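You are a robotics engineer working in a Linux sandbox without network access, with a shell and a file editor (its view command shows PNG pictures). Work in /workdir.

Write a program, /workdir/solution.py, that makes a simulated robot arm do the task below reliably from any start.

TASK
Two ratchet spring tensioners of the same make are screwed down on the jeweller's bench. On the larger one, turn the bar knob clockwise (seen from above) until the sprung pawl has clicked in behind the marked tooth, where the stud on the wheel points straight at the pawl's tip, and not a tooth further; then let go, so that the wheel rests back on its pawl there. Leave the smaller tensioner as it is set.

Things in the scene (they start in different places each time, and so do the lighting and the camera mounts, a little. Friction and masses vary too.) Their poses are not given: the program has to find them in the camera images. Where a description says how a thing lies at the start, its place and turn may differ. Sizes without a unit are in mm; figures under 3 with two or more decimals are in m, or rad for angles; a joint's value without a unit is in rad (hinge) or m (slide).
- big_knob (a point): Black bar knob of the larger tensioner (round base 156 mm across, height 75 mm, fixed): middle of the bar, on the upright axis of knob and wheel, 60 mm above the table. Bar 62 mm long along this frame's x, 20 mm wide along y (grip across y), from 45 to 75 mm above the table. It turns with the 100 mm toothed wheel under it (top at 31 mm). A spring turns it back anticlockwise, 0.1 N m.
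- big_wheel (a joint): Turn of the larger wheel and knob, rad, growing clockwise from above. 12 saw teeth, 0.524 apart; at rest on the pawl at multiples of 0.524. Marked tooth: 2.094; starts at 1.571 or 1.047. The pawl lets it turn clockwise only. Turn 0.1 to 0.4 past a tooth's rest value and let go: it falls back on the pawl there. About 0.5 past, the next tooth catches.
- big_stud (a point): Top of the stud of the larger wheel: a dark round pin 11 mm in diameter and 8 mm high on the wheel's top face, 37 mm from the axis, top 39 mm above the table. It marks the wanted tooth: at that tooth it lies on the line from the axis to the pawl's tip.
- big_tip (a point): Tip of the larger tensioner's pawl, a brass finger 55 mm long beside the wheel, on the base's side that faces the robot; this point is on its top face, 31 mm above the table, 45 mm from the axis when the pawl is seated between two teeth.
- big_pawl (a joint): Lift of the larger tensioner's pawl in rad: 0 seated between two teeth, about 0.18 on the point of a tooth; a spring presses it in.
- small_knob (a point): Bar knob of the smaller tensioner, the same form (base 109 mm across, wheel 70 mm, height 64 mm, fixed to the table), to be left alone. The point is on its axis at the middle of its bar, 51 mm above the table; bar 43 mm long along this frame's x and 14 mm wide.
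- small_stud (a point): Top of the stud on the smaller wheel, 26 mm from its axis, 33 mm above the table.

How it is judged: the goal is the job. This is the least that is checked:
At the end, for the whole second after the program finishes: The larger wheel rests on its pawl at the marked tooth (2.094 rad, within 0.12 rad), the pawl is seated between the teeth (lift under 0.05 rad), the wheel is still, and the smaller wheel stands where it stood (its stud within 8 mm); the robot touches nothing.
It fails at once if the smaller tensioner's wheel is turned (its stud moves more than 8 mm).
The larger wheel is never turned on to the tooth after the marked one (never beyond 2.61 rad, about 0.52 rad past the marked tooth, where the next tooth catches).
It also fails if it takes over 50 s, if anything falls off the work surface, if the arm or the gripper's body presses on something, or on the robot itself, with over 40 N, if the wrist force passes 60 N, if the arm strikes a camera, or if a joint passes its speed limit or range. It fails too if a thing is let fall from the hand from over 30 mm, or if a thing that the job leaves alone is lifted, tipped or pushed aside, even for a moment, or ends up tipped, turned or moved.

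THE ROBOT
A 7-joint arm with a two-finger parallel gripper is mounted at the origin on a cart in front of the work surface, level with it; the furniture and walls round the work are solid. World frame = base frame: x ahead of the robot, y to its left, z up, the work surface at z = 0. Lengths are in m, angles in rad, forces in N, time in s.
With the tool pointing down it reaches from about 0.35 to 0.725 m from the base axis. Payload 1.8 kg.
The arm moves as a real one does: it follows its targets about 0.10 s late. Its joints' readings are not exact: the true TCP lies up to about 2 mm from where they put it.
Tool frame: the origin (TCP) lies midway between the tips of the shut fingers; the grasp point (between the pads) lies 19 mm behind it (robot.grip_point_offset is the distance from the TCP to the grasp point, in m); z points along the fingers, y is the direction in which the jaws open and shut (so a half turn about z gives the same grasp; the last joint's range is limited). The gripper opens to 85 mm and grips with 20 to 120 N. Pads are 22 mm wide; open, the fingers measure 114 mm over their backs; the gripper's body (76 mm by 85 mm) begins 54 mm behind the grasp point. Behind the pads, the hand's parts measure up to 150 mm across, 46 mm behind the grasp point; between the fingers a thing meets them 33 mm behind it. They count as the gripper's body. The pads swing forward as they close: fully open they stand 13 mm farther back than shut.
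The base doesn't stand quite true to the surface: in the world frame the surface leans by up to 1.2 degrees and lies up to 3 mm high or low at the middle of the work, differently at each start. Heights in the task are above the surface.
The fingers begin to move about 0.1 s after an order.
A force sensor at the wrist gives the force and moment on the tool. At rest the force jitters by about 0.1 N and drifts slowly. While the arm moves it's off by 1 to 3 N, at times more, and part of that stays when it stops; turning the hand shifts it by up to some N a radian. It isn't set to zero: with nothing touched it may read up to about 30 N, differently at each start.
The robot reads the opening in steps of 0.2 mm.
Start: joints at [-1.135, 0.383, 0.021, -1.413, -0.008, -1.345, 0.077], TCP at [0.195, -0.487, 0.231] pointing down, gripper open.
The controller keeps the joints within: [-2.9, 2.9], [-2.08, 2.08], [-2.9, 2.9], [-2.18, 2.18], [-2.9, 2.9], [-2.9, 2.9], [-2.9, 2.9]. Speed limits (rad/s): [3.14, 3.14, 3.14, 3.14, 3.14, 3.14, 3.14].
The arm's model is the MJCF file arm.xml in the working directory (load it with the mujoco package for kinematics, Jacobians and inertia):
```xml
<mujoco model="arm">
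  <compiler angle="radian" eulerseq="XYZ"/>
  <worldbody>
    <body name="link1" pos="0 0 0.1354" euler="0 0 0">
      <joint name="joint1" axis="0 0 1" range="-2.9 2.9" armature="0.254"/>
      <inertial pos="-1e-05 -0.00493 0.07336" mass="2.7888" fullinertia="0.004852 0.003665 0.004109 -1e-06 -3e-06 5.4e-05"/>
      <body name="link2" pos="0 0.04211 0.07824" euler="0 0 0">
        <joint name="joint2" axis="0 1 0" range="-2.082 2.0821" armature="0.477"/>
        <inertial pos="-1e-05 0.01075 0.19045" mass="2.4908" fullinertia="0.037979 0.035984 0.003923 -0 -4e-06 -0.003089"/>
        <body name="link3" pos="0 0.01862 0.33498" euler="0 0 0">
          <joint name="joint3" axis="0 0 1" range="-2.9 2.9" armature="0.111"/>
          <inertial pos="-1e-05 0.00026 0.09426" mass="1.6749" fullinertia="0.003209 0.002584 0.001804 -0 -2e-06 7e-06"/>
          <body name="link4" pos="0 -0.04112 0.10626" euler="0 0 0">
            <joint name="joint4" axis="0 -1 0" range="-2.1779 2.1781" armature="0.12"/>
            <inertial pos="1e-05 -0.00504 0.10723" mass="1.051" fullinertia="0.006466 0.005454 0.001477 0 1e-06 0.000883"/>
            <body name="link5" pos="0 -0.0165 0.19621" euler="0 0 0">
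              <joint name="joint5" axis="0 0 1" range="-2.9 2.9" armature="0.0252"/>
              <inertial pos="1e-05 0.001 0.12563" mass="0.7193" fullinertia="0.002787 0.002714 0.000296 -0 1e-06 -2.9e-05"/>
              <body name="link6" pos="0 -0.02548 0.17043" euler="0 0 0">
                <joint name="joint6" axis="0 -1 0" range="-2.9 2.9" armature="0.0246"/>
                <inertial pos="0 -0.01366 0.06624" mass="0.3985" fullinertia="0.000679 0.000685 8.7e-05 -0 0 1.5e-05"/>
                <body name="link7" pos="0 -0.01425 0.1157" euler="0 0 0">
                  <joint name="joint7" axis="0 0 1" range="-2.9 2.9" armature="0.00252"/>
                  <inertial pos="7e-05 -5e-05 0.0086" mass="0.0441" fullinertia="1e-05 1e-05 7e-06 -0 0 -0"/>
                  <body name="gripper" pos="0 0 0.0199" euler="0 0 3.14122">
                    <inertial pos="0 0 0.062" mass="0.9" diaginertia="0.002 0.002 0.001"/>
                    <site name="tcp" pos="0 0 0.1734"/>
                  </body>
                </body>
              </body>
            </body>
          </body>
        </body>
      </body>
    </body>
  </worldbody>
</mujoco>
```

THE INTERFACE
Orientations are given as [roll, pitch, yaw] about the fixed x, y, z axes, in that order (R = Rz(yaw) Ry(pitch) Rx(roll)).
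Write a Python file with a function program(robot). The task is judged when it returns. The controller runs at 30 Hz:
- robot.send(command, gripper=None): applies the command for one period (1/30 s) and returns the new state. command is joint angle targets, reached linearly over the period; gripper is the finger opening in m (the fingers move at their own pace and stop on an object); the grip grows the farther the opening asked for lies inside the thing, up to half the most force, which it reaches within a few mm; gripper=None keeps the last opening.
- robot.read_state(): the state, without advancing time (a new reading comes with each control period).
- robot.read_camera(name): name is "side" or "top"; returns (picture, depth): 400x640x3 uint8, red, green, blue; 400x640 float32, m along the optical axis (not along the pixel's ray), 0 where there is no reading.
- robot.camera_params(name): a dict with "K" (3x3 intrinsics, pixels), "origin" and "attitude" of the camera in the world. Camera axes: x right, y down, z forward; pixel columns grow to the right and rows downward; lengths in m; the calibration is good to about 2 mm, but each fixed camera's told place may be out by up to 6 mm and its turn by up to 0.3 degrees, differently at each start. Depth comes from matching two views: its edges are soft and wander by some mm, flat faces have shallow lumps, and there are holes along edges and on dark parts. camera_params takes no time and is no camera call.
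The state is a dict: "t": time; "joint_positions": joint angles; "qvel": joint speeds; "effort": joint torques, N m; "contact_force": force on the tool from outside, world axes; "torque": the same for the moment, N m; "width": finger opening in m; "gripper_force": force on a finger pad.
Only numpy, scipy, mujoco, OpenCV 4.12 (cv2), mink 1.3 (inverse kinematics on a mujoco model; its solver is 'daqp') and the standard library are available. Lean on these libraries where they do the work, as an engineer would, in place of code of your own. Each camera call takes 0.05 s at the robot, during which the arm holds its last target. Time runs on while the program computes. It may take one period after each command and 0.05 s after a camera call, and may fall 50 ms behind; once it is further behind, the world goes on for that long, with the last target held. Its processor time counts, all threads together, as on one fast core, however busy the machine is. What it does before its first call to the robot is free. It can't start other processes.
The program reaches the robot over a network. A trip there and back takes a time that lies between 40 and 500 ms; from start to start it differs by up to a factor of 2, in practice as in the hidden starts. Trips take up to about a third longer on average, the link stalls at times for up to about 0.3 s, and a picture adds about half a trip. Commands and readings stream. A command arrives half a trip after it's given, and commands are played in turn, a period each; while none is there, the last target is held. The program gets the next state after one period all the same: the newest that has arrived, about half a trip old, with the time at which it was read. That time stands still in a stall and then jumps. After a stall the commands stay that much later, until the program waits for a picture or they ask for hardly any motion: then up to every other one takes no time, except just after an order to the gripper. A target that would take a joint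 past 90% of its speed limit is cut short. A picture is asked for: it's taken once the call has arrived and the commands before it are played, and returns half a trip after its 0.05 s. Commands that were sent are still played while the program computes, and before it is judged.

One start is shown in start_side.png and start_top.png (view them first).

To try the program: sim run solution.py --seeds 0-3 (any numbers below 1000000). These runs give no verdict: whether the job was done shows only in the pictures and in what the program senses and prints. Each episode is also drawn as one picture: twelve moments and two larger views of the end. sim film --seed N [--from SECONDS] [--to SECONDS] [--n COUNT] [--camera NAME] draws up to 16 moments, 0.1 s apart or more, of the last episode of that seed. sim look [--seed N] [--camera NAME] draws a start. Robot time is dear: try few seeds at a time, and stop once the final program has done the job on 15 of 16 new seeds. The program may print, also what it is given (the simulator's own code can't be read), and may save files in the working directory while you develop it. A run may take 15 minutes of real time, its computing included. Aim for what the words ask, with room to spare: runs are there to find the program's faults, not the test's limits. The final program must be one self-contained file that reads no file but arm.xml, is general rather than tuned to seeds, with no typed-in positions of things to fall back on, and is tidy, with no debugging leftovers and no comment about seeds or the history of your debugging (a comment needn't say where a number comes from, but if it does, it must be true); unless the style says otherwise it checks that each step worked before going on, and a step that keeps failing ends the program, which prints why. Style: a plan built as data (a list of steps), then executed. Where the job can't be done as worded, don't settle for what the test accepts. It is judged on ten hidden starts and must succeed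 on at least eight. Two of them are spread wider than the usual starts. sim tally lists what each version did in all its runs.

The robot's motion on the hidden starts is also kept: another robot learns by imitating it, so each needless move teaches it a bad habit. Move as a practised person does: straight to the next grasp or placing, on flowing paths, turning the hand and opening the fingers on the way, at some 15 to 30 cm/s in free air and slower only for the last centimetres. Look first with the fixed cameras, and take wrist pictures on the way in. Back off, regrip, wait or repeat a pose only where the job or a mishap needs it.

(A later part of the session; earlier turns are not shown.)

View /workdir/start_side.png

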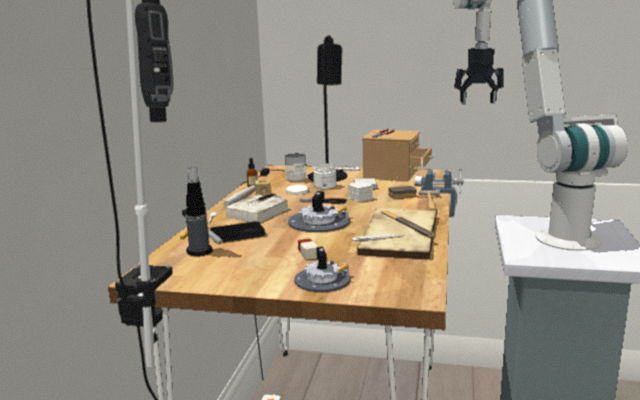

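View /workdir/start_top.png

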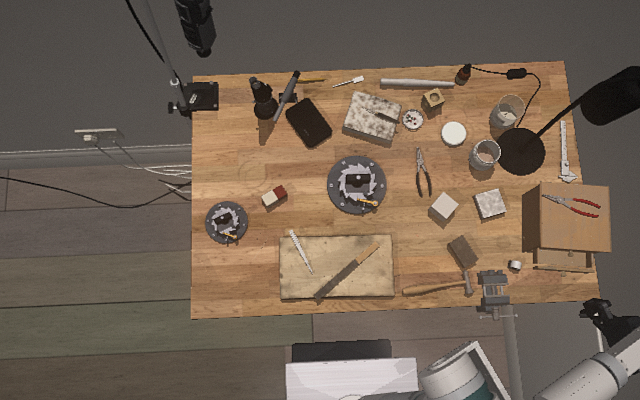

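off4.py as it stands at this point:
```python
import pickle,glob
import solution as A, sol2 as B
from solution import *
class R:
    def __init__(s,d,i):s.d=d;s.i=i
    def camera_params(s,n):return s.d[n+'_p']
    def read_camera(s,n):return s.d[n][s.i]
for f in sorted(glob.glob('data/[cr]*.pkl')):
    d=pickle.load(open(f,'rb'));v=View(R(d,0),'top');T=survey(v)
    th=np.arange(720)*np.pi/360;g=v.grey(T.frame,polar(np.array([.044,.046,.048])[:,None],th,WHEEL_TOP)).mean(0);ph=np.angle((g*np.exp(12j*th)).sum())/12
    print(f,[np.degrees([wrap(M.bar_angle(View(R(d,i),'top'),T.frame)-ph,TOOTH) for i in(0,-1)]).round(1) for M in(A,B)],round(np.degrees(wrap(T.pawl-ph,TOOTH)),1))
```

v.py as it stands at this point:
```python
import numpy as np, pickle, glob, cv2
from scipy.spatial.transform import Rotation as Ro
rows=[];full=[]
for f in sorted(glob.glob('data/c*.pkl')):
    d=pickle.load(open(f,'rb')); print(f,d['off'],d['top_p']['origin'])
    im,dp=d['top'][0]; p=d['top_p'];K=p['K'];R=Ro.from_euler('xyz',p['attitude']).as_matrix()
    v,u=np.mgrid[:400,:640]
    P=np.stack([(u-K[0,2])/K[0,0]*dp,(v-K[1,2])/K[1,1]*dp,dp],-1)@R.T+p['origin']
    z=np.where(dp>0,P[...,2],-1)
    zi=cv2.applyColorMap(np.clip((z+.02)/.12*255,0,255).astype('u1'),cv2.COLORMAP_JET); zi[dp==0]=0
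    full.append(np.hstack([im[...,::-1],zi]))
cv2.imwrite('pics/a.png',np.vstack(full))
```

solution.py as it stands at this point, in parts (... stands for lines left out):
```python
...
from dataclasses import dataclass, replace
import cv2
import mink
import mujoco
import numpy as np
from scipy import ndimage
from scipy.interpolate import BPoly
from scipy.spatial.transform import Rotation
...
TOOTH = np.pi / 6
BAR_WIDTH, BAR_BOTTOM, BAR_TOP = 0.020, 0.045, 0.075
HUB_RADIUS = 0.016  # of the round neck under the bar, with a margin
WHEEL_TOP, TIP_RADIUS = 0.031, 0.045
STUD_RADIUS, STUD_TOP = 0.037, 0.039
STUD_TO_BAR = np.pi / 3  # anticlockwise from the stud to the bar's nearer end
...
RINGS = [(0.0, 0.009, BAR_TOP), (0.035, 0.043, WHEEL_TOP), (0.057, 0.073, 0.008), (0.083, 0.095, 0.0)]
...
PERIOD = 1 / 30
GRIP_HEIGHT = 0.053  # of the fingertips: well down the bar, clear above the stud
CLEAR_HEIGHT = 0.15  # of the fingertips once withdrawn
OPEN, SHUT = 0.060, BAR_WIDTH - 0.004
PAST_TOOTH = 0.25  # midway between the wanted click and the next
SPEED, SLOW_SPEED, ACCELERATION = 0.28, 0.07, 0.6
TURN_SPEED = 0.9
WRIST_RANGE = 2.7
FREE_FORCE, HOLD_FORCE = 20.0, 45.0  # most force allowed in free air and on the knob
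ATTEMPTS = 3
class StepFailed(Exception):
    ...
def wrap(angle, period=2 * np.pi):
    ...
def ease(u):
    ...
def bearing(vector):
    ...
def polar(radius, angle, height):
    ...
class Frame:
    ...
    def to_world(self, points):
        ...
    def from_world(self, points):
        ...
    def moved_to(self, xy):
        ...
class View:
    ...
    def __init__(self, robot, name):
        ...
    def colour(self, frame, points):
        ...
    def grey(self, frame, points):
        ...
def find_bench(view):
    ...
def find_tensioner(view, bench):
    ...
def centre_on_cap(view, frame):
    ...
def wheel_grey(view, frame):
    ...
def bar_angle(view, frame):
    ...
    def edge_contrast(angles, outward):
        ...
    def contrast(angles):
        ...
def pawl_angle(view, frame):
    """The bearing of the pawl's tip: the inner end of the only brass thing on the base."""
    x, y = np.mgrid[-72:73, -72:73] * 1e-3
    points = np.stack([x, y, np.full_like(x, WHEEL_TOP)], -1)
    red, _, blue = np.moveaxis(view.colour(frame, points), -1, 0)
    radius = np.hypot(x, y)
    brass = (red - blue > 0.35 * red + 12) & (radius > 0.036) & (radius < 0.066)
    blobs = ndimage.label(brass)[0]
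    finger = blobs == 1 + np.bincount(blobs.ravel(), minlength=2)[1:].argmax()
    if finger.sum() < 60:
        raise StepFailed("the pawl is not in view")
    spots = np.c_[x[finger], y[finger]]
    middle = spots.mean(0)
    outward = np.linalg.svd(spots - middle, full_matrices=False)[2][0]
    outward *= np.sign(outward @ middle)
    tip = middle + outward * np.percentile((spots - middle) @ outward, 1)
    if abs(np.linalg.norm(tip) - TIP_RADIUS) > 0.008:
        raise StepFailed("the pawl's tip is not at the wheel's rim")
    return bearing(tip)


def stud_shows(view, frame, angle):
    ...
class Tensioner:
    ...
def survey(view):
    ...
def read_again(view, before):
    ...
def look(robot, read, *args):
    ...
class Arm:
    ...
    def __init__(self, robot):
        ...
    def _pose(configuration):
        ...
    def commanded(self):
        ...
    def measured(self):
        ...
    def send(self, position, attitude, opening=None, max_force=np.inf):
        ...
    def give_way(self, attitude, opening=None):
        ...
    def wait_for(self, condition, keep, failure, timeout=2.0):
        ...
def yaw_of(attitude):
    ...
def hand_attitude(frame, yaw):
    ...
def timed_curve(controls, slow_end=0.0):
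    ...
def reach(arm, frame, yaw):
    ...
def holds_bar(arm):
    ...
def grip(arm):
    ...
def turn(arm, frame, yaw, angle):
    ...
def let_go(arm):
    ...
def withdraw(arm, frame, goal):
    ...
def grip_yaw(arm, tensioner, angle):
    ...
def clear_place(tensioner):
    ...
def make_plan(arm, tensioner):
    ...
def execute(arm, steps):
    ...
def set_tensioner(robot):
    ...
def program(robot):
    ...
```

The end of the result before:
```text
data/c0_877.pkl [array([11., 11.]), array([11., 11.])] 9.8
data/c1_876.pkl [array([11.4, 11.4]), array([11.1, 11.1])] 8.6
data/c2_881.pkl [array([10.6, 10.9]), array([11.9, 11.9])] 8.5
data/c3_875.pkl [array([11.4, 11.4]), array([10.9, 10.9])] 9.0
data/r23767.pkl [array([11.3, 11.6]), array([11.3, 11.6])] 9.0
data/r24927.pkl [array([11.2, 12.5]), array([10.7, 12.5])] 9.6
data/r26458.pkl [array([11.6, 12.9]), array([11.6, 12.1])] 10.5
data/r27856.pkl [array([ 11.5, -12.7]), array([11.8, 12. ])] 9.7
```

```bash
cd /workdir; cp sol2.py solution.py; cat > off5.py <<'E'
import pickle,glob
from solution import *
rng=np.random.default_rng(1)
class R:
    def __init__(s,d,f):s.d=d;s.f=f
    def camera_params(s,n):return s.d[n+'_p']
    def read_camera(s,n):a,b=s.d[n][0];return s.f(a),b
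bad=0;N=0;err=[]
for f in sorted(glob.glob('data/[cr]*.pkl')):
    d=pickle.load(open(f,'rb'));T=survey(View(R(d,lambda a:a),'top'))
    for k in range(20):
        g=np.exp(rng.uniform(-.9,.5));t=rng.uniform(.85,1.15,3);ga=rng.uniform(.8,1.2);N+=1
        try:
            U=survey(View(R(d,lambda a:np.clip((a/255*g*t)**ga*255+rng.normal(0,3,a.shape),0,255)),'top'))
            err.append([U.teeth-T.teeth,wrap(U.bar-T.bar,np.pi),wrap(U.pawl-T.pawl),np.linalg.norm(U.frame.origin-T.frame.origin)])
        except StepFailed as e:bad+=1;print(f,round(g,2),t.round(2),round(ga,2),e)
print(bad,N,np.abs(err).max(0))
E
python off5.py
```

View /workdir/pics/film_10_7.png

```text
data/c2_881.pkl 0.42 [0.85 1.01 1.1 ] 1.0 the pawl is not in view
data/c3_875.pkl 1.41 [0.91 1.05 1.13] 0.87 the pawl is not in view
data/r23767.pkl 0.57 [0.86 0.85 1.08] 1.11 the pawl is not in view
data/r24927.pkl 0.73 [0.89 1.08 1.12] 0.98 the pawl is not in view
data/r24927.pkl 0.42 [0.96 1.02 1.09] 0.9 the pawl is not in view
data/r24927.pkl 0.53 [0.92 0.92 1.13] 0.85 the pawl is not in view
data/r26458.pkl 0.46 [0.88 0.96 1.15] 1.04 the pawl is not in view
data/r26458.pkl 0.7 [0.87 0.92 0.93] 0.8 the pawl is not in view
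data/r26458.pkl 0.52 [0.9  1.12 1.11] 0.95 the pawl is not in view
data/r26458.pkl 0.52 [0.93 0.98 1.07] 1.17 the pawl is not in view
10 160 [0.00000000e+00 1.30899694e-02 1.55420950e-01 1.28427961e-04]
```

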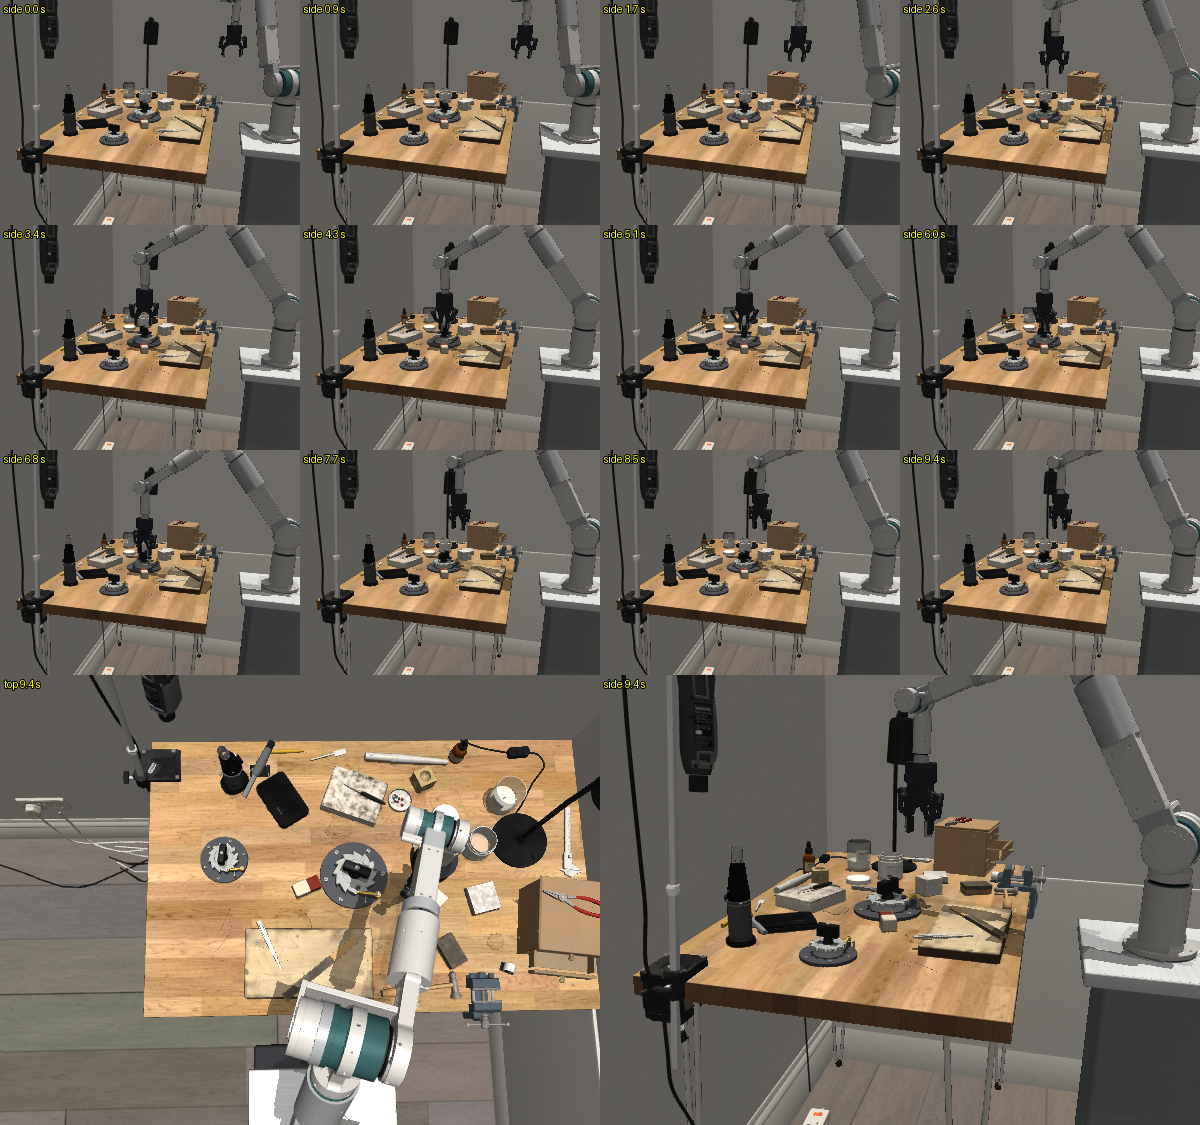

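```bash
cd /workdir; python - <<'E'
s=open('solution.py').read()
old=s[s.index("    red, _, blue = np.moveaxis"):s.index("    blobs = ndimage.label(brass)")]
s=s.replace(old,'''    colour, radius = view.colour(frame, points), np.hypot(x, y)
    steel = np.percentile(colour[np.abs(radius - STUD_RADIUS) < 0.003], 75, axis=0)
    red, green, blue = np.moveaxis(colour / steel, -1, 0)
    yellow = ((red + green) / 2 - blue) * ((radius > 0.036) & (radius < 0.064))
    brass = yellow > max(0.4 * np.percentile(yellow, 99.7), 0.1)
''')
open('solution.py','w').write(s)
E
python off5.py; cp solution.py sol2.py; python off4.py; cat solution.py
```

```text
0 160 [0.         0.01308997 0.11016552 0.00012843]
data/c0_877.pkl [array([11., 11.]), array([11., 11.])] 9.6
data/c1_876.pkl [array([11.1, 11.1]), array([11.1, 11.1])] 8.4
data/c2_881.pkl [array([11.9, 11.9]), array([11.9, 11.9])] 7.9
data/c3_875.pkl [array([10.9, 10.9]), array([10.9, 10.9])] 9.1
data/r23767.pkl [array([11.3, 11.6]), array([11.3, 11.6])] 8.0
data/r24927.pkl [array([10.7, 12.5]), array([10.7, 12.5])] 8.6
data/r26458.pkl [array([11.6, 12.1]), array([11.6, 12.1])] 9.6
data/r27856.pkl [array([11.8, 12. ]), array([11.8, 12. ])] 8.3
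"""Wind the larger ratchet tensioner on to its marked tooth and let go.

The top camera gives the knob's axis, the bar's heading and the number of teeth between the stud
and the pawl. From these a list of steps is built and executed, and a last look checks the result.
"""
from dataclasses import dataclass, replace

import cv2
import mink
import mujoco
import numpy as np
from scipy import ndimage
from scipy.interpolate import BPoly
from scipy.spatial.transform import Rotation

# The larger tensioner (m, rad; heights are above the bench).
TOOTH = np.pi / 6
BAR_WIDTH, BAR_BOTTOM, BAR_TOP = 0.020, 0.045, 0.075
HUB_RADIUS = 0.016  # of the round neck under the bar, with a margin
WHEEL_TOP, TIP_RADIUS = 0.031, 0.045
STUD_RADIUS, STUD_TOP = 0.037, 0.039
STUD_TO_BAR = np.pi / 3  # anticlockwise from the stud to the bar's nearer end
# Its round outline as rings about the axis: (inner radius, outer radius, height).
RINGS = [(0.0, 0.009, BAR_TOP), (0.035, 0.043, WHEEL_TOP), (0.057, 0.073, 0.008), (0.083, 0.095, 0.0)]

# How the job is done.
PERIOD = 1 / 30
GRIP_HEIGHT = 0.053  # of the fingertips: well down the bar, clear above the stud
CLEAR_HEIGHT = 0.15  # of the fingertips once withdrawn
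OPEN, SHUT = 0.060, BAR_WIDTH - 0.004
PAST_TOOTH = 0.25  # midway between the wanted click and the next
SPEED, SLOW_SPEED, ACCELERATION = 0.28, 0.07, 0.6
TURN_SPEED = 0.9
WRIST_RANGE = 2.7
FREE_FORCE, HOLD_FORCE = 20.0, 45.0  # most force allowed in free air and on the knob
ATTEMPTS = 3


class StepFailed(Exception):
    """A step did not have the effect it should have had."""


def wrap(angle, period=2 * np.pi):
    return (angle + period / 2) % period - period / 2


def ease(u):
    u = np.clip(u, 0.0, 1.0)
    return u * u * (3 - 2 * u)


def bearing(vector):
    return float(np.arctan2(vector[1], vector[0]))


def polar(radius, angle, height):
    """Points from cylinder coordinates, which are broadcast against each other."""
    return np.stack(np.broadcast_arrays(radius * np.cos(angle), radius * np.sin(angle), height), -1)


# ---------------------------------------------------------------- seeing

@dataclass
class Frame:
    """A frame on the bench whose z axis is the bench's normal."""
    origin: np.ndarray
    axes: np.ndarray

    def to_world(self, points):
        return points @ self.axes.T + self.origin

    def from_world(self, points):
        return (points - self.origin) @ self.axes

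    def moved_to(self, xy):
        return Frame(self.to_world(np.array([*xy, 0.0])), self.axes)


class View:
    """One picture of a fixed camera, with its depth as a cloud of world points."""

    def __init__(self, robot, name):
        params = robot.camera_params(name)
        picture, depth = robot.read_camera(name)
        self.picture = picture.astype(np.float32)
        self.K = np.asarray(params["K"])
        self.origin = np.asarray(params["origin"])
        self.axes = Rotation.from_euler("xyz", params["attitude"]).as_matrix()
        v, u = np.nonzero(depth > 0)
        rays = np.c_[u, v, np.ones(len(u))] @ (self.axes @ np.linalg.inv(self.K)).T
        self.cloud = rays * depth[v, u, None] + self.origin

    def colour(self, frame, points):
        """The colours seen where these points of the frame appear in the picture."""
        pixels = (frame.to_world(points) - self.origin) @ self.axes @ self.K.T
        where = [pixels[..., 1] / pixels[..., 2], pixels[..., 0] / pixels[..., 2]]
        return np.stack([ndimage.map_coordinates(self.picture[..., c], where, order=1) for c in range(3)], -1)

    def grey(self, frame, points):
        return self.colour(frame, points).mean(-1)


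def find_bench(view):
    """Fit a plane to the bare bench within the arm's reach."""
    points = view.cloud[::3]
    reach = np.hypot(points[:, 0], points[:, 1])
    points = points[(points[:, 0] > 0.3) & (reach < 0.8) & (np.abs(points[:, 2]) < 0.03)]
    if len(points) < 500:
        raise StepFailed("the bench is not in view")
    basis, z = np.c_[points[:, :2], np.ones(len(points))], points[:, 2]
    triples = np.random.default_rng(0).integers(len(z), size=(120, 3))
    plane = max((np.linalg.lstsq(basis[i], z[i], rcond=None)[0] for i in triples),
                key=lambda p: np.count_nonzero(np.abs(basis @ p - z) < 0.003))
    for _ in range(4):
        near = np.abs(basis @ plane - z) < 0.004
        plane = np.linalg.lstsq(basis[near], z[near], rcond=None)[0]
    lean = Rotation.align_vectors([[-plane[0], -plane[1], 1.0]], [[0.0, 0.0, 1.0]])[0]
    return Frame(np.array([0.0, 0.0, plane[2]]), lean.as_matrix())


def find_tensioner(view, bench):
    """Match the larger tensioner's rings to the height map; returns a frame near its axis."""
    cell = 0.004
    edges = np.arange(0.15, 0.9, cell), np.arange(-0.7, 0.7, cell)
    points = bench.from_world(view.cloud)
    x, y, z = points[(points[:, 2] > -0.02) & (points[:, 2] < 0.15)].T
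    count = np.histogram2d(x, y, edges)[0]
    height = np.histogram2d(x, y, edges, weights=z)[0] / np.maximum(count, 1)
    radius = np.hypot(*np.mgrid[-24:25, -24:25]) * cell
    misfit = 0.0
    for inner, outer, level in RINGS:
        ring = ((radius >= inner) & (radius < outer)).astype(np.float32)
        error = np.where(count > 0, np.minimum(np.abs(height - level), 0.02), 0.008).astype(np.float32)
        misfit = misfit + cv2.filter2D(error, -1, ring / ring.sum()) / len(RINGS)
    i, j = np.unravel_index(misfit.argmin(), misfit.shape)
    if misfit[i, j] > 0.006:
        raise StepFailed("nothing on the bench has the larger tensioner's shape")
    return bench.moved_to([edges[0][i] + cell / 2, edges[1][j] + cell / 2])


def centre_on_cap(view, frame):
    """Move the frame under the bright cap in the middle of the black bar."""
    cell = 0.0005
    x, y = np.mgrid[-48:49, -48:49] * cell
    grey = view.grey(frame, np.stack([x, y, np.full_like(x, BAR_TOP)], -1))
    black, bright = np.percentile(grey, [10, 95])
    blobs, count = ndimage.label(grey > black + 0.4 * (bright - black))
    border = np.r_[blobs[0], blobs[-1], blobs[:, 0], blobs[:, -1]]
    spots = [blobs == n for n in range(1, count + 1) if n not in border]
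    spots = [s for s in spots if 20e-6 < s.sum() * cell ** 2 < 200e-6]
    if not spots:
        raise StepFailed("the cap on the knob's axis is not in view")
    centres = [[np.average(c[s], weights=grey[s] - black) for c in (x, y)] for s in spots]
    return frame.moved_to(min(centres, key=np.linalg.norm))


def wheel_grey(view, frame):
    return np.percentile(view.grey(frame, polar(STUD_RADIUS, np.arange(0, 2 * np.pi, 0.05), WHEEL_TOP)), 75)


def bar_angle(view, frame):
    """The bar's heading (modulo half a turn), from the two long edges of its black outline."""
    along = np.arange(-0.025, 0.0251, 0.0015)
    across = np.arange(0.005, 0.0131, 0.0005)[:, None]
    camera, wheel = frame.from_world(view.origin), wheel_grey(view, frame)

    def edge_contrast(angles, outward):
        # A flank that faces the camera shows, so there the outline is the bar's lower edge.
        height = np.where(polar(1.0, outward, 0.0) @ camera > 0, BAR_BOTTOM, BAR_TOP)
        edge = polar(along, angles, height) + polar(BAR_WIDTH / 2, outward, 0.0)
        behind = edge + (edge - camera) * ((height - WHEEL_TOP) / (camera[2] - height))[..., None]
        clear_of_hub = np.linalg.norm(behind[..., :2], axis=-1) > HUB_RADIUS
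        points = polar(along, angles, height) + polar(across, outward, 0.0)
        grey = np.minimum(view.grey(frame, points) / wheel, 0.6)
        return ((grey[:, 4:] - grey[:, :-4]) * clear_of_hub).sum(2) / clear_of_hub.sum(2)

    def contrast(angles):
        angles = angles[:, None, None]
        return np.mean([edge_contrast(angles, angles + side) for side in (-np.pi / 2, np.pi / 2)], 0).max(1)

    coarse = np.radians(np.arange(0.0, 180.0, 3.0))
    fine = coarse[contrast(coarse).argmax()] + np.radians(np.arange(-4.0, 4.1, 0.25))
    score = contrast(fine)
    if score.max() < 0.1:
        raise StepFailed("the knob's bar is not in view")
    return float(fine[score.argmax()])


def pawl_angle(view, frame):
    """The bearing of the pawl's tip: the inner end of the only brass thing on the base."""
    x, y = np.mgrid[-72:73, -72:73] * 1e-3
    points = np.stack([x, y, np.full_like(x, WHEEL_TOP)], -1)
    colour, radius = view.colour(frame, points), np.hypot(x, y)
    steel = np.percentile(colour[np.abs(radius - STUD_RADIUS) < 0.003], 75, axis=0)
    red, green, blue = np.moveaxis(colour / steel, -1, 0)
    yellow = ((red + green) / 2 - blue) * ((radius > 0.036) & (radius < 0.064))
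    brass = yellow > max(0.4 * np.percentile(yellow, 99.7), 0.1)
    blobs = ndimage.label(brass)[0]
    finger = blobs == 1 + np.bincount(blobs.ravel(), minlength=2)[1:].argmax()
    if finger.sum() < 60:
        raise StepFailed("the pawl is not in view")
    spots = np.c_[x[finger], y[finger]]
    middle = spots.mean(0)
    outward = np.linalg.svd(spots - middle, full_matrices=False)[2][0]
    outward *= np.sign(outward @ middle)
    tip = middle + outward * np.percentile((spots - middle) @ outward, 1)
    if abs(np.linalg.norm(tip) - TIP_RADIUS) > 0.008:
        raise StepFailed("the pawl's tip is not at the wheel's rim")
    return bearing(tip)


def stud_shows(view, frame, angle):
    """Whether the wheel is dark where a stud at this bearing would stand."""
    patch = polar(np.array([0.0, 0.0015, 0.003])[:, None], np.arange(8) * np.pi / 4, 0.0)
    spots = polar(STUD_RADIUS, angle + np.linspace(-0.1, 0.1, 9), STUD_TOP)
    return view.grey(frame, spots[:, None, None] + patch).mean((1, 2)).min() < 0.65 * wheel_grey(view, frame)


@dataclass
class Tensioner:
    frame: Frame  # on the knob's axis
    bar: float  # heading of the bar
    pawl: float  # bearing of the pawl's tip
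    teeth: int  # still to go to the marked one
    camera: np.ndarray  # where it was seen from


def survey(view):
    """Find the larger tensioner and read how it is set."""
    frame = centre_on_cap(view, find_tensioner(view, find_bench(view)))
    bar, pawl = bar_angle(view, frame), pawl_angle(view, frame)
    dark = [n for n in (0, 1, 2) if stud_shows(view, frame, pawl + n * TOOTH)]
    if not dark:
        raise StepFailed("the stud is not in view")
    # The bar's shadow can be as dark as the stud; the stud's place beside the bar tells them apart.
    teeth = min(dark, key=lambda n: abs(wrap(pawl + n * TOOTH + STUD_TO_BAR - bar, np.pi)))
    return Tensioner(frame, bar, pawl, teeth, view.origin)


def read_again(view, before):
    """Read the setting after a turn; the bar and the stud must tell the same."""
    bar = bar_angle(view, before.frame)
    turned = wrap(before.bar - bar - TOOTH, np.pi) + TOOTH
    if abs(wrap(turned, TOOTH)) > 0.12:
        raise StepFailed("the wheel does not rest on its pawl")
    teeth = before.teeth - round(turned / TOOTH)
    if not stud_shows(view, before.frame, before.pawl + teeth * TOOTH):
        raise StepFailed("the stud is not where the bar's heading puts it")
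    return replace(before, bar=bar, teeth=teeth)


def look(robot, read, *args):
    """Read a top picture, taking another if it can't be read."""
    for attempts_left in reversed(range(ATTEMPTS)):
        try:
            return read(View(robot, "top"), *args)
        except StepFailed:
            if not attempts_left:
                raise


# ---------------------------------------------------------------- moving

class Arm:
    """Streams poses of the downward-pointing hand to the robot, one per period."""

    def __init__(self, robot):
        model = mujoco.MjModel.from_xml_path("arm.xml")
        self.target, self.sensed = mink.Configuration(model), mink.Configuration(model)
        self.tool = mink.FrameTask("tcp", "site", position_cost=1.0, orientation_cost=0.3)
        self.elbow = mink.PostureTask(model, cost=[0, 0, 0.02, 0, 0, 0, 0])
        self.limits = [mink.ConfigurationLimit(model)]
        self.robot = robot
        self.state = robot.read_state()
        self.target.update(self.state["joint_positions"])
        self.elbow.set_target_from_configuration(self.target)
        self.force_zero = self.state["contact_force"]

    @staticmethod
    def _pose(configuration):
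        pose = configuration.get_transform_frame_to_world("tcp", "site")
        return pose.translation(), Rotation.from_matrix(pose.rotation().as_matrix())

    def commanded(self):
        return self._pose(self.target)

    def measured(self):
        self.sensed.update(self.state["joint_positions"])
        return self._pose(self.sensed)

    def send(self, position, attitude, opening=None, max_force=np.inf):
        self.tool.set_target(mink.SE3.from_rotation_and_translation(
            mink.SO3.from_matrix(attitude.as_matrix()), position))
        for _ in range(3):
            velocity = mink.solve_ik(self.target, [self.tool, self.elbow], PERIOD, "daqp", 1e-5, limits=self.limits)
            self.target.integrate_inplace(velocity, PERIOD)
        self.state = self.robot.send(self.target.q, gripper=opening)
        if np.linalg.norm(self.commanded()[0] - position) > 0.005:
            raise StepFailed("the path is out of the arm's reach")
        force = np.linalg.norm(self.state["contact_force"] - self.force_zero)
        if force > max_force:
            raise StepFailed(f"the hand met a force of {force:.0f} N")

    def give_way(self, attitude, opening=None):
        """Send a pose that follows the knob's sideways pull, so the hand centres itself on it."""
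        position = self.commanded()[0]
        position[:2] += 0.12 * (self.measured()[0] - position)[:2]
        self.send(position, attitude, opening, HOLD_FORCE)

    def wait_for(self, condition, keep, failure, timeout=2.0):
        """Call keep(), which takes a period, until the condition holds."""
        for _ in range(round(timeout / PERIOD)):
            if condition():
                return
            keep()
        raise StepFailed(failure)


def yaw_of(attitude):
    return bearing(attitude.apply([1.0, 0.0, 0.0]))


def hand_attitude(frame, yaw):
    """Fingers down along the knob's axis, jaws across a bar of this heading."""
    return Rotation.from_matrix(frame.axes) * Rotation.from_euler("xyz", [np.pi, 0.0, yaw])


def timed_curve(controls, slow_end=0.0):
    """Points of a Bezier curve, one per period, slow over its last `slow_end` metres."""
    points = BPoly(np.array(controls)[:, None], [0, 1])(np.linspace(0, 1, 500))
    steps = np.linalg.norm(np.diff(points, axis=0), axis=1)
    done = np.cumsum(steps) - steps / 2
    left = steps.sum() - done
    speed = np.minimum(SPEED, np.sqrt(2 * ACCELERATION * np.minimum(done, left)))
    if slow_end:
        speed = np.minimum(speed, np.sqrt(SLOW_SPEED ** 2 + ACCELERATION * np.maximum(left - slow_end, 0.0)))
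    times = np.r_[0.0, np.cumsum(steps / speed)]
    ticks = np.arange(-2 * PERIOD, times[-1] + 4 * PERIOD, PERIOD)
    path = np.stack([np.interp(ticks, times, axis) for axis in points.T], -1)
    return ndimage.uniform_filter1d(path, 5, axis=0, mode="nearest")


def reach(arm, frame, yaw):
    """Sweep over the bench and down astride the bar, turning the hand on the way."""
    start, attitude = arm.commanded()
    goal = frame.to_world(np.array([0.0, 0.0, GRIP_HEIGHT]))
    rise = frame.axes[:, 2] * max(start[2] - goal[2], CLEAR_HEIGHT - GRIP_HEIGHT)
    path = timed_curve([start, (start + goal + rise) / 2, goal + rise, goal + 0.8 * rise, goal], slow_end=0.02)
    spin = yaw - yaw_of(attitude)
    lean = (hand_attitude(frame, yaw - spin) * attitude.inv()).as_rotvec()
    for position, share in zip(path, ease(np.linspace(0, 1, len(path)) / 0.75)):
        turned = Rotation.from_rotvec(share * lean) * attitude * Rotation.from_euler("z", -share * spin)
        arm.send(position, turned, OPEN, FREE_FORCE)


def holds_bar(arm):
    return abs(arm.state["width"] - BAR_WIDTH) < 0.003 and arm.state["gripper_force"] > 15.0


def grip(arm):
    """Close on the bar, gently at the end."""
    attitude = arm.commanded()[1]
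    for left in np.linspace(1, 0, round(0.7 / PERIOD)):
        arm.give_way(attitude, SHUT + (OPEN - SHUT) * left ** 1.5)
    arm.wait_for(lambda: holds_bar(arm), lambda: arm.give_way(attitude), "the fingers did not close on the bar")


def turn(arm, frame, yaw, angle):
    """Turn the knob clockwise through the angle."""
    for share in ease(np.linspace(0, 1, round((0.3 + angle / TURN_SPEED) / PERIOD))):
        arm.give_way(hand_attitude(frame, yaw - share * angle))
        if not holds_bar(arm):
            raise StepFailed("the bar slipped in the fingers")
    end = hand_attitude(frame, yaw - angle)
    arm.wait_for(lambda: abs(wrap(yaw_of(arm.measured()[1]) - yaw_of(end))) < 0.08,
                 lambda: arm.give_way(end), "the knob did not turn all the way")


def let_go(arm):
    """Open the fingers; the spring puts the wheel back on its pawl."""
    position, attitude = arm.commanded()
    arm.wait_for(lambda: arm.state["width"] > BAR_WIDTH + 0.008,
                 lambda: arm.send(position, attitude, OPEN), "the fingers did not open")


def withdraw(arm, frame, goal):
    """Rise off the knob and curve away to the goal."""
    start, attitude = arm.commanded()
    rise = frame.axes[:, 2] * max(goal[2] - start[2], 0.0)
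    for position in timed_curve([start, start + 0.6 * rise, start + rise, goal]):
        arm.send(position, attitude, OPEN)


# ---------------------------------------------------------------- the plan

def grip_yaw(arm, tensioner, angle):
    """Of the ways to straddle the bar, the nearest that leaves the last joint room for the turn."""
    position, attitude = arm.commanded()
    now = yaw_of(attitude)
    wrist = arm.target.q[-1] + bearing(tensioner.frame.origin) - bearing(position)
    spins = wrap(tensioner.bar - now, np.pi) + np.pi * np.array([-1, 0, 1])
    return now + min((s for s in spins if -WRIST_RANGE < wrist - s < WRIST_RANGE - angle), key=abs)


def clear_place(tensioner):
    """A place back toward the arm's start at which the forearm no longer hides the wheel."""
    forearm_height, clearance = 0.55, 0.13
    knob = tensioner.frame.origin
    sight = knob + (tensioner.camera - knob) * forearm_height / tensioner.camera[2]
    aside = min(bearing(sight) - clearance / np.hypot(*sight[:2]), bearing(knob) - 0.12)
    return polar(np.hypot(*knob[:2]) - 0.02, aside, knob[2] + CLEAR_HEIGHT)


def make_plan(arm, tensioner):
    """The steps that wind the knob, and those that leave it: (action, arguments) each."""
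    frame = tensioner.frame
    angle = tensioner.teeth * TOOTH + PAST_TOOTH
    yaw = grip_yaw(arm, tensioner, angle)
    wind = [(reach, dict(frame=frame, yaw=yaw)),
            (grip, {}),
            (turn, dict(frame=frame, yaw=yaw, angle=angle))]
    leave = [(let_go, {}),
             (withdraw, dict(frame=frame, goal=clear_place(tensioner)))]
    return wind, leave


def execute(arm, steps):
    for action, arguments in steps:
        action(arm, **arguments)


def set_tensioner(robot):
    arm = Arm(robot)
    tensioner = look(robot, survey)
    for _ in range(ATTEMPTS):
        if tensioner.teeth <= 0:
            break
        print(f"Teeth to go: {tensioner.teeth}.")
        wind, leave = make_plan(arm, tensioner)
        try:
            execute(arm, wind)
        except StepFailed as failure:
            print(f"Letting go for a new look: {failure}.")
        execute(arm, leave)
        tensioner = look(robot, read_again, tensioner)
    if tensioner.teeth:
        raise StepFailed(f"the wheel stands {'short of' if tensioner.teeth > 0 else 'past'} the marked tooth")


def program(robot):
    try:
        set_tensioner(robot)
    except StepFailed as failure:
        print(f"Stopped: {failure}.")
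    else:
        print("Done: the wheel rests on its pawl at the marked tooth.")
```

```bash
cd /workdir; python - <<'E'
s=open('solution.py').read()
old=s[s.index("    blobs, count = ndimage.label(grey >"):s.index("def wheel_grey")]
s=s.replace(old,'''    for level in (0.4, 0.55, 0.7):  # blur can join the cap to the wheel behind the bar
        blobs, count = ndimage.label(grey > black + level * (bright - black))
        border = np.r_[blobs[0], blobs[-1], blobs[:, 0], blobs[:, -1]]
        spots = [blobs == n for n in range(1, count + 1) if n not in border]
        centres = [[np.average(c[s], weights=grey[s] - black) for c in (x, y)]
                   for s in spots if 20e-6 < s.sum() * cell ** 2 < 200e-6]
        if centres:
            return frame.moved_to(min(centres, key=np.linalg.norm))
    raise StepFailed("the cap on the knob's axis is not in view")


''')
s=s.replace("    reach = np.hypot(points","    radius = np.hypot(points").replace("(reach < 0.8)","(radius < 0.8)")
open('solution.py','w').write(s)
E
python off5.py && sim run solution.py --seeds 100-107
```

```text
0 160 [0.         0.01308997 0.11016552 0.00012843]
seed 100: ran (10.11 s)
  peaks (forces smoothed over 0.04 s; joint_speed as a share of its limit): {'wrist_N': 19.71, 'joint_speed': 0.39}
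  printed:
    Teeth to go: 2.
    Done: the wheel rests on its pawl at the marked tooth.
seed 101: ran (9.79 s)
  peaks (forces smoothed over 0.04 s; joint_speed as a share of its limit): {'wrist_N': 6.68, 'joint_speed': 0.38}
  printed:
    Teeth to go: 2.
    Done: the wheel rests on its pawl at the marked tooth.
seed 102: ran (10.71 s)
  peaks (forces smoothed over 0.04 s; joint_speed as a share of its limit): {'wrist_N': 19.13, 'joint_speed': 0.36}
  printed:
    Teeth to go: 2.
    Done: the wheel rests on its pawl at the marked tooth.
seed 103: ran (10.52 s)
  peaks (forces smoothed over 0.04 s; joint_speed as a share of its limit): {'wrist_N': 11.27, 'joint_speed': 0.36}
  printed:
    Teeth to go: 2.
    Done: the wheel rests on its pawl at the marked tooth.
seed 104: ran (10.0 s)
  peaks (forces smoothed over 0.04 s; joint_speed as a share of its limit): {'wrist_N': 9.87, 'joint_speed': 0.33}
  printed:
    Teeth to go: 1.
    Done: the wheel rests on its pawl at the marked tooth.
seed 105: ran (10.54 s, 0.05 s of it while the program computed)
  peaks (forces smoothed over 0.04 s; joint_speed as a share of its limit): {'wrist_N': 21.7, 'joint_speed': 0.38}
  printed:
    Teeth to go: 2.
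    Done: the wheel rests on its pawl at the marked tooth.
seed 106: ran (9.92 s, 0.06 s of it while the program computed)
  peaks (forces smoothed over 0.04 s; joint_speed as a share of its limit): {'wrist_N': 13.5, 'joint_speed': 0.36}
  printed:
    Teeth to go: 2.
    Done: the wheel rests on its pawl at the marked tooth.
seed 107: ran (10.46 s)
  peaks (forces smoothed over 0.04 s; joint_speed as a share of its limit): {'wrist_N': 12.77, 'joint_speed': 0.32}
  printed:
    Teeth to go: 1.
    Done: the wheel rests on its pawl at the marked tooth.
seed 100 drawn, picture: /workdir/pics/film_18_100.png
seed 101 drawn, picture: /workdir/pics/film_18_101.png
seed 102 drawn, picture: /workdir/pics/film_18_102.png
seed 103 drawn, picture: /workdir/pics/film_18_103.png
seed 104 drawn, picture: /workdir/pics/film_18_104.png
seed 105 drawn, picture: /workdir/pics/film_18_105.png
seed 106 drawn, picture: /workdir/pics/film_18_106.png
seed 107 drawn, picture: /workdir/pics/film_18_107.png
8 run
```

```bash
cd /workdir; sim run solution.py --seeds 108-115 | grep -v drawn; python - <<'E'
import cv2,glob,numpy as np
fs=sorted(glob.glob('pics/film_*_1[01][0-9].png'),key=lambda f:f[-7:]);T=[]
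ref=cv2.imread('pics/film_10_7.png')[675+165:675+235,319:389]
for f in fs:
    im=cv2.imread(f)[675:,:600];g=cv2.GaussianBlur(im,(0,0),1).astype(float)
    wood=((g[...,2]-g[...,0])/(g[...,2]+5)>.25).astype('f4');r=np.hypot(*np.mgrid[-42:43,-42:43])
    k=((r>36)&(r<41))/((r>36)&(r<41)).sum()-((r>20)&(r<31))/((r>20)&(r<31)).sum()
    s=cv2.filter2D(wood,-1,k);s[:130]=-9;s[260:]=-9;s[:,450:]=-9;s[:,:150]=-9;v,u=np.unravel_index(s.argmax(),s.shape)
    t=cv2.resize(im[v-38:v+38,u-38:u+38],(380,380),interpolation=cv2.INTER_CUBIC);cv2.putText(t,f[-7:-4],(4,22),0,.8,(255,255,255),2);T.append(t)
cv2.imwrite('pics/a.png',np.vstack([np.hstack(T[i:i+4]) for i in range(0,16,4)]))
E
```

View /workdir/pics/a.png

```text
seed 108: ran (10.38 s, 0.05 s of it while the program computed)
  peaks (forces smoothed over 0.04 s; joint_speed as a share of its limit): {'wrist_N': 17.2, 'joint_speed': 0.33}
  printed:
    Teeth to go: 1.
    Done: the wheel rests on its pawl at the marked tooth.
seed 109: ran (9.32 s, 0.05 s of it while the program computed)
  peaks (forces smoothed over 0.04 s; joint_speed as a share of its limit): {'wrist_N': 17.93, 'joint_speed': 0.33}
  printed:
    Teeth to go: 1.
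    Done: the wheel rests on its pawl at the marked tooth.
seed 110: ran (10.02 s, 0.05 s of it while the program computed)
  peaks (forces smoothed over 0.04 s; joint_speed as a share of its limit): {'wrist_N': 13.16, 'joint_speed': 0.36}
  printed:
    Teeth to go: 2.
    Done: the wheel rests on its pawl at the marked tooth.
seed 111: ran (11.01 s, 0.06 s of it while the program computed)
  peaks (forces smoothed over 0.04 s; joint_speed as a share of its limit): {'wrist_N': 13.76, 'joint_speed': 0.37}
  printed:
    Teeth to go: 2.
    Done: the wheel rests on its pawl at the marked tooth.
seed 112: ran (10.21 s)
  peaks (forces smoothed over 0.04 s; joint_speed as a share of its limit): {'wrist_N': 6.14, 'joint_speed': 0.31}
  printed:
    Teeth to go: 1.
    Done: the wheel rests on its pawl at the marked tooth.
seed 113: ran (10.64 s)
  peaks (forces smoothed over 0.04 s; joint_speed as a share of its limit): {'wrist_N': 28.6, 'joint_speed': 0.33}
  printed:
    Teeth to go: 1.
    Done: the wheel rests on its pawl at the marked tooth.
seed 114: ran (9.22 s)
  peaks (forces smoothed over 0.04 s; joint_speed as a share of its limit): {'wrist_N': 14.47, 'joint_speed': 0.36}
  printed:
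    Teeth to go: 2.
    Done: the wheel rests on its pawl at the marked tooth.
seed 115: ran (9.74 s)
  peaks (forces smoothed over 0.04 s; joint_speed as a share of its limit): {'wrist_N': 7.94, 'joint_speed': 0.4}
  printed:
    Teeth to go: 2.
    Done: the wheel rests on its pawl at the marked tooth.
8 run
```

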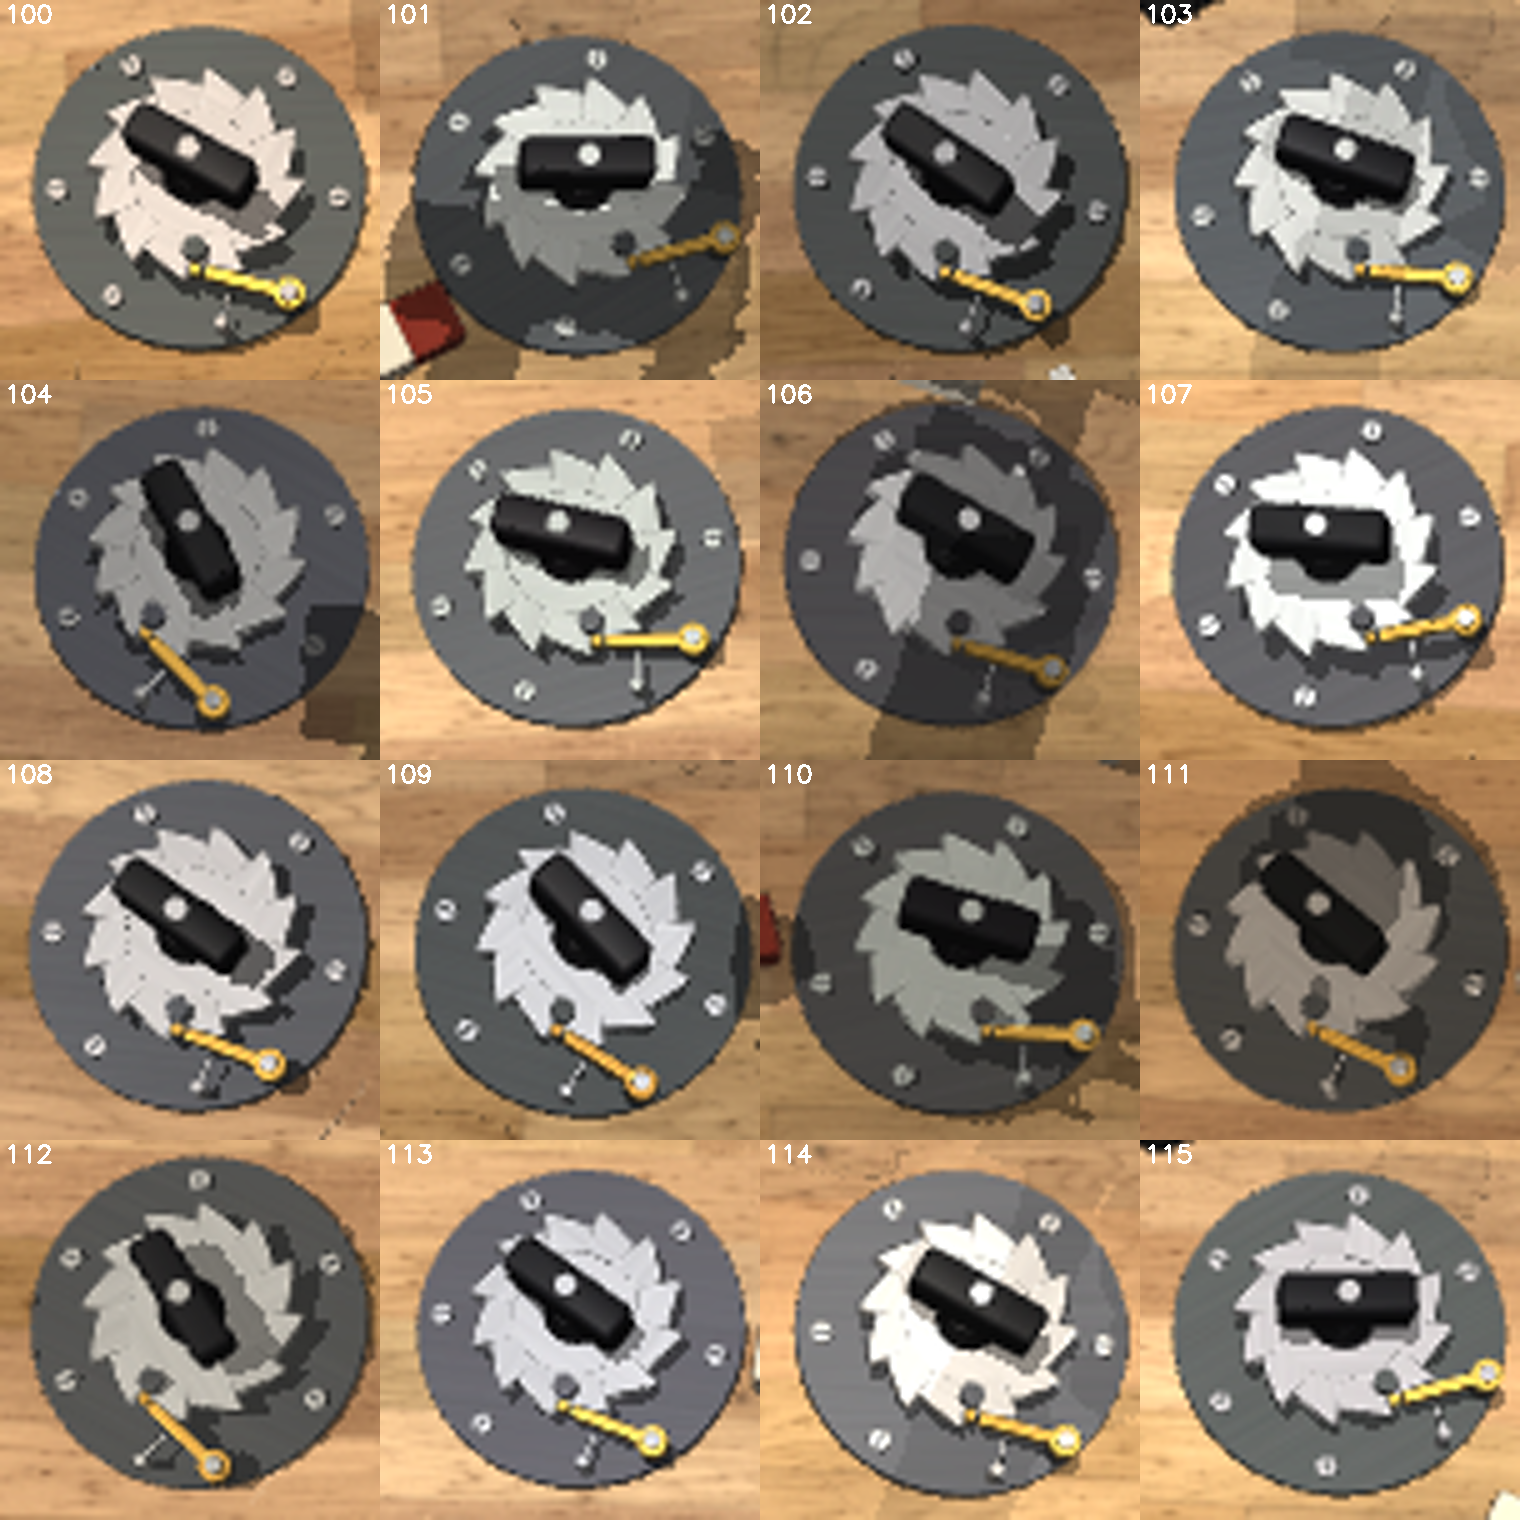

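```bash
cd /workdir; sim tally; mkdir -p dev; mv cap.py v.py v2.py per.py off*.py *_part.py exp.py e1.py lg.py fake.py wrap.py dev.py an.py sol2.py data dev/; ls; ls pics/*113*
```

```bash
cd /workdir; cp $(ls pics/film_*_113.png | tail -1) pics/b.png
```

View /workdir/pics/b.png

```text
version 1, cap.py: 4 runs, on seeds 0-3; peak wrist force 1 N, highest fall 0 mm, largest shift of a thing to be left alone 0 mm
version 2, e1.py: 2 runs, on seeds 0-1; peak wrist force 14 N, highest fall 0 mm, largest shift of a thing to be left alone 0 mm
version 3, dev.py: 4 runs, on seeds 4-7; peak wrist force 12 N, highest fall 0 mm, largest shift of a thing to be left alone 0 mm
version 4, solution.py as it stands: 16 runs, on seeds 100-115; peak wrist force 29 N, highest fall 0 mm, largest shift of a thing to be left alone 0 mm
arm.xml
dev
pics
solution.py
start_side.png
start_top.png
pics/film_26_113.png
```

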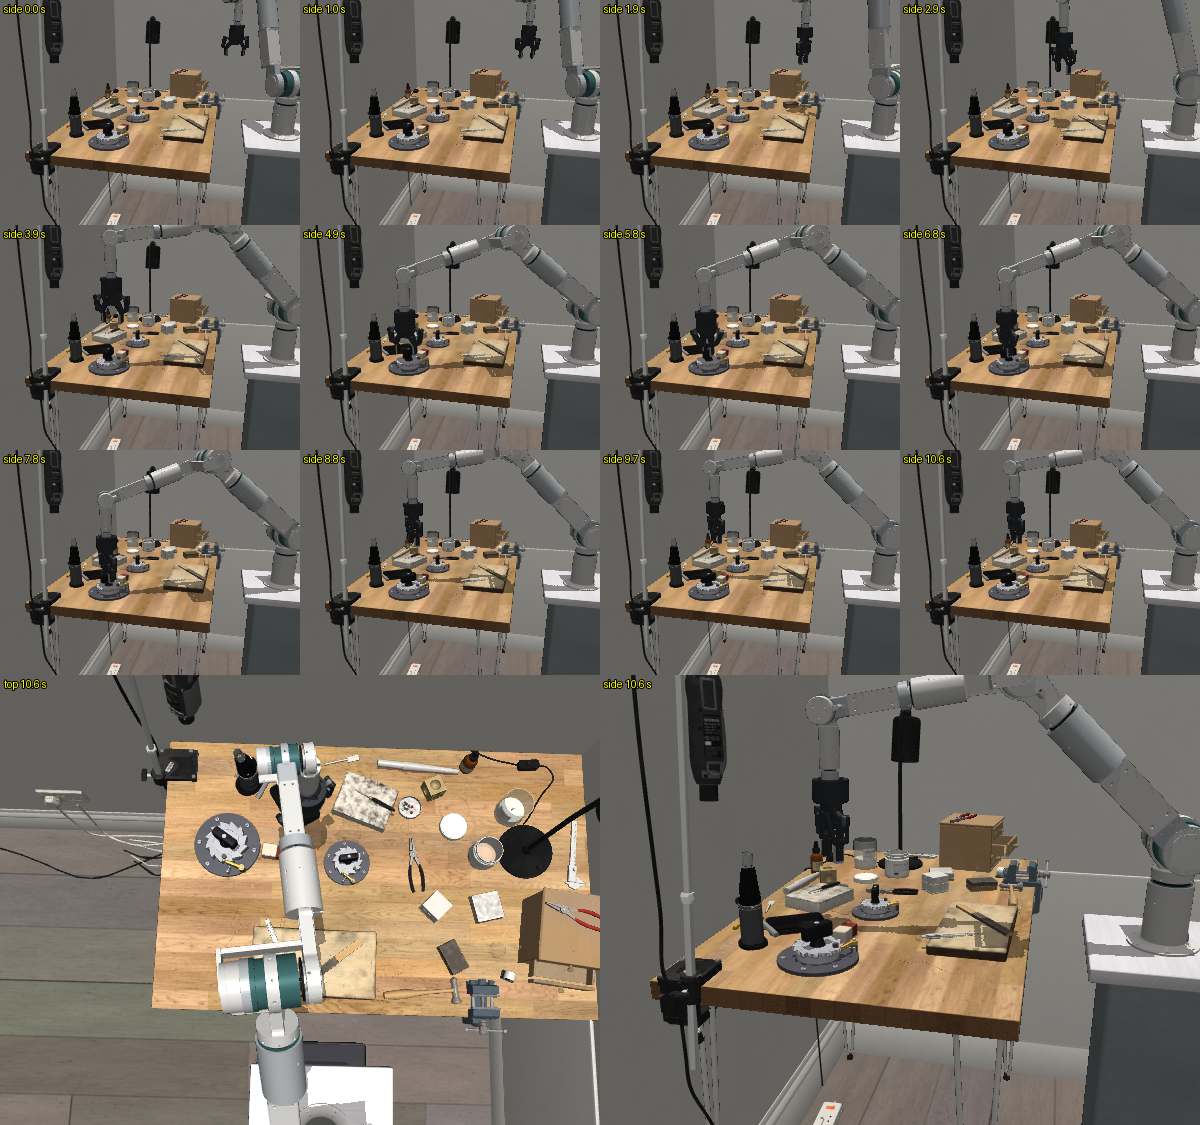

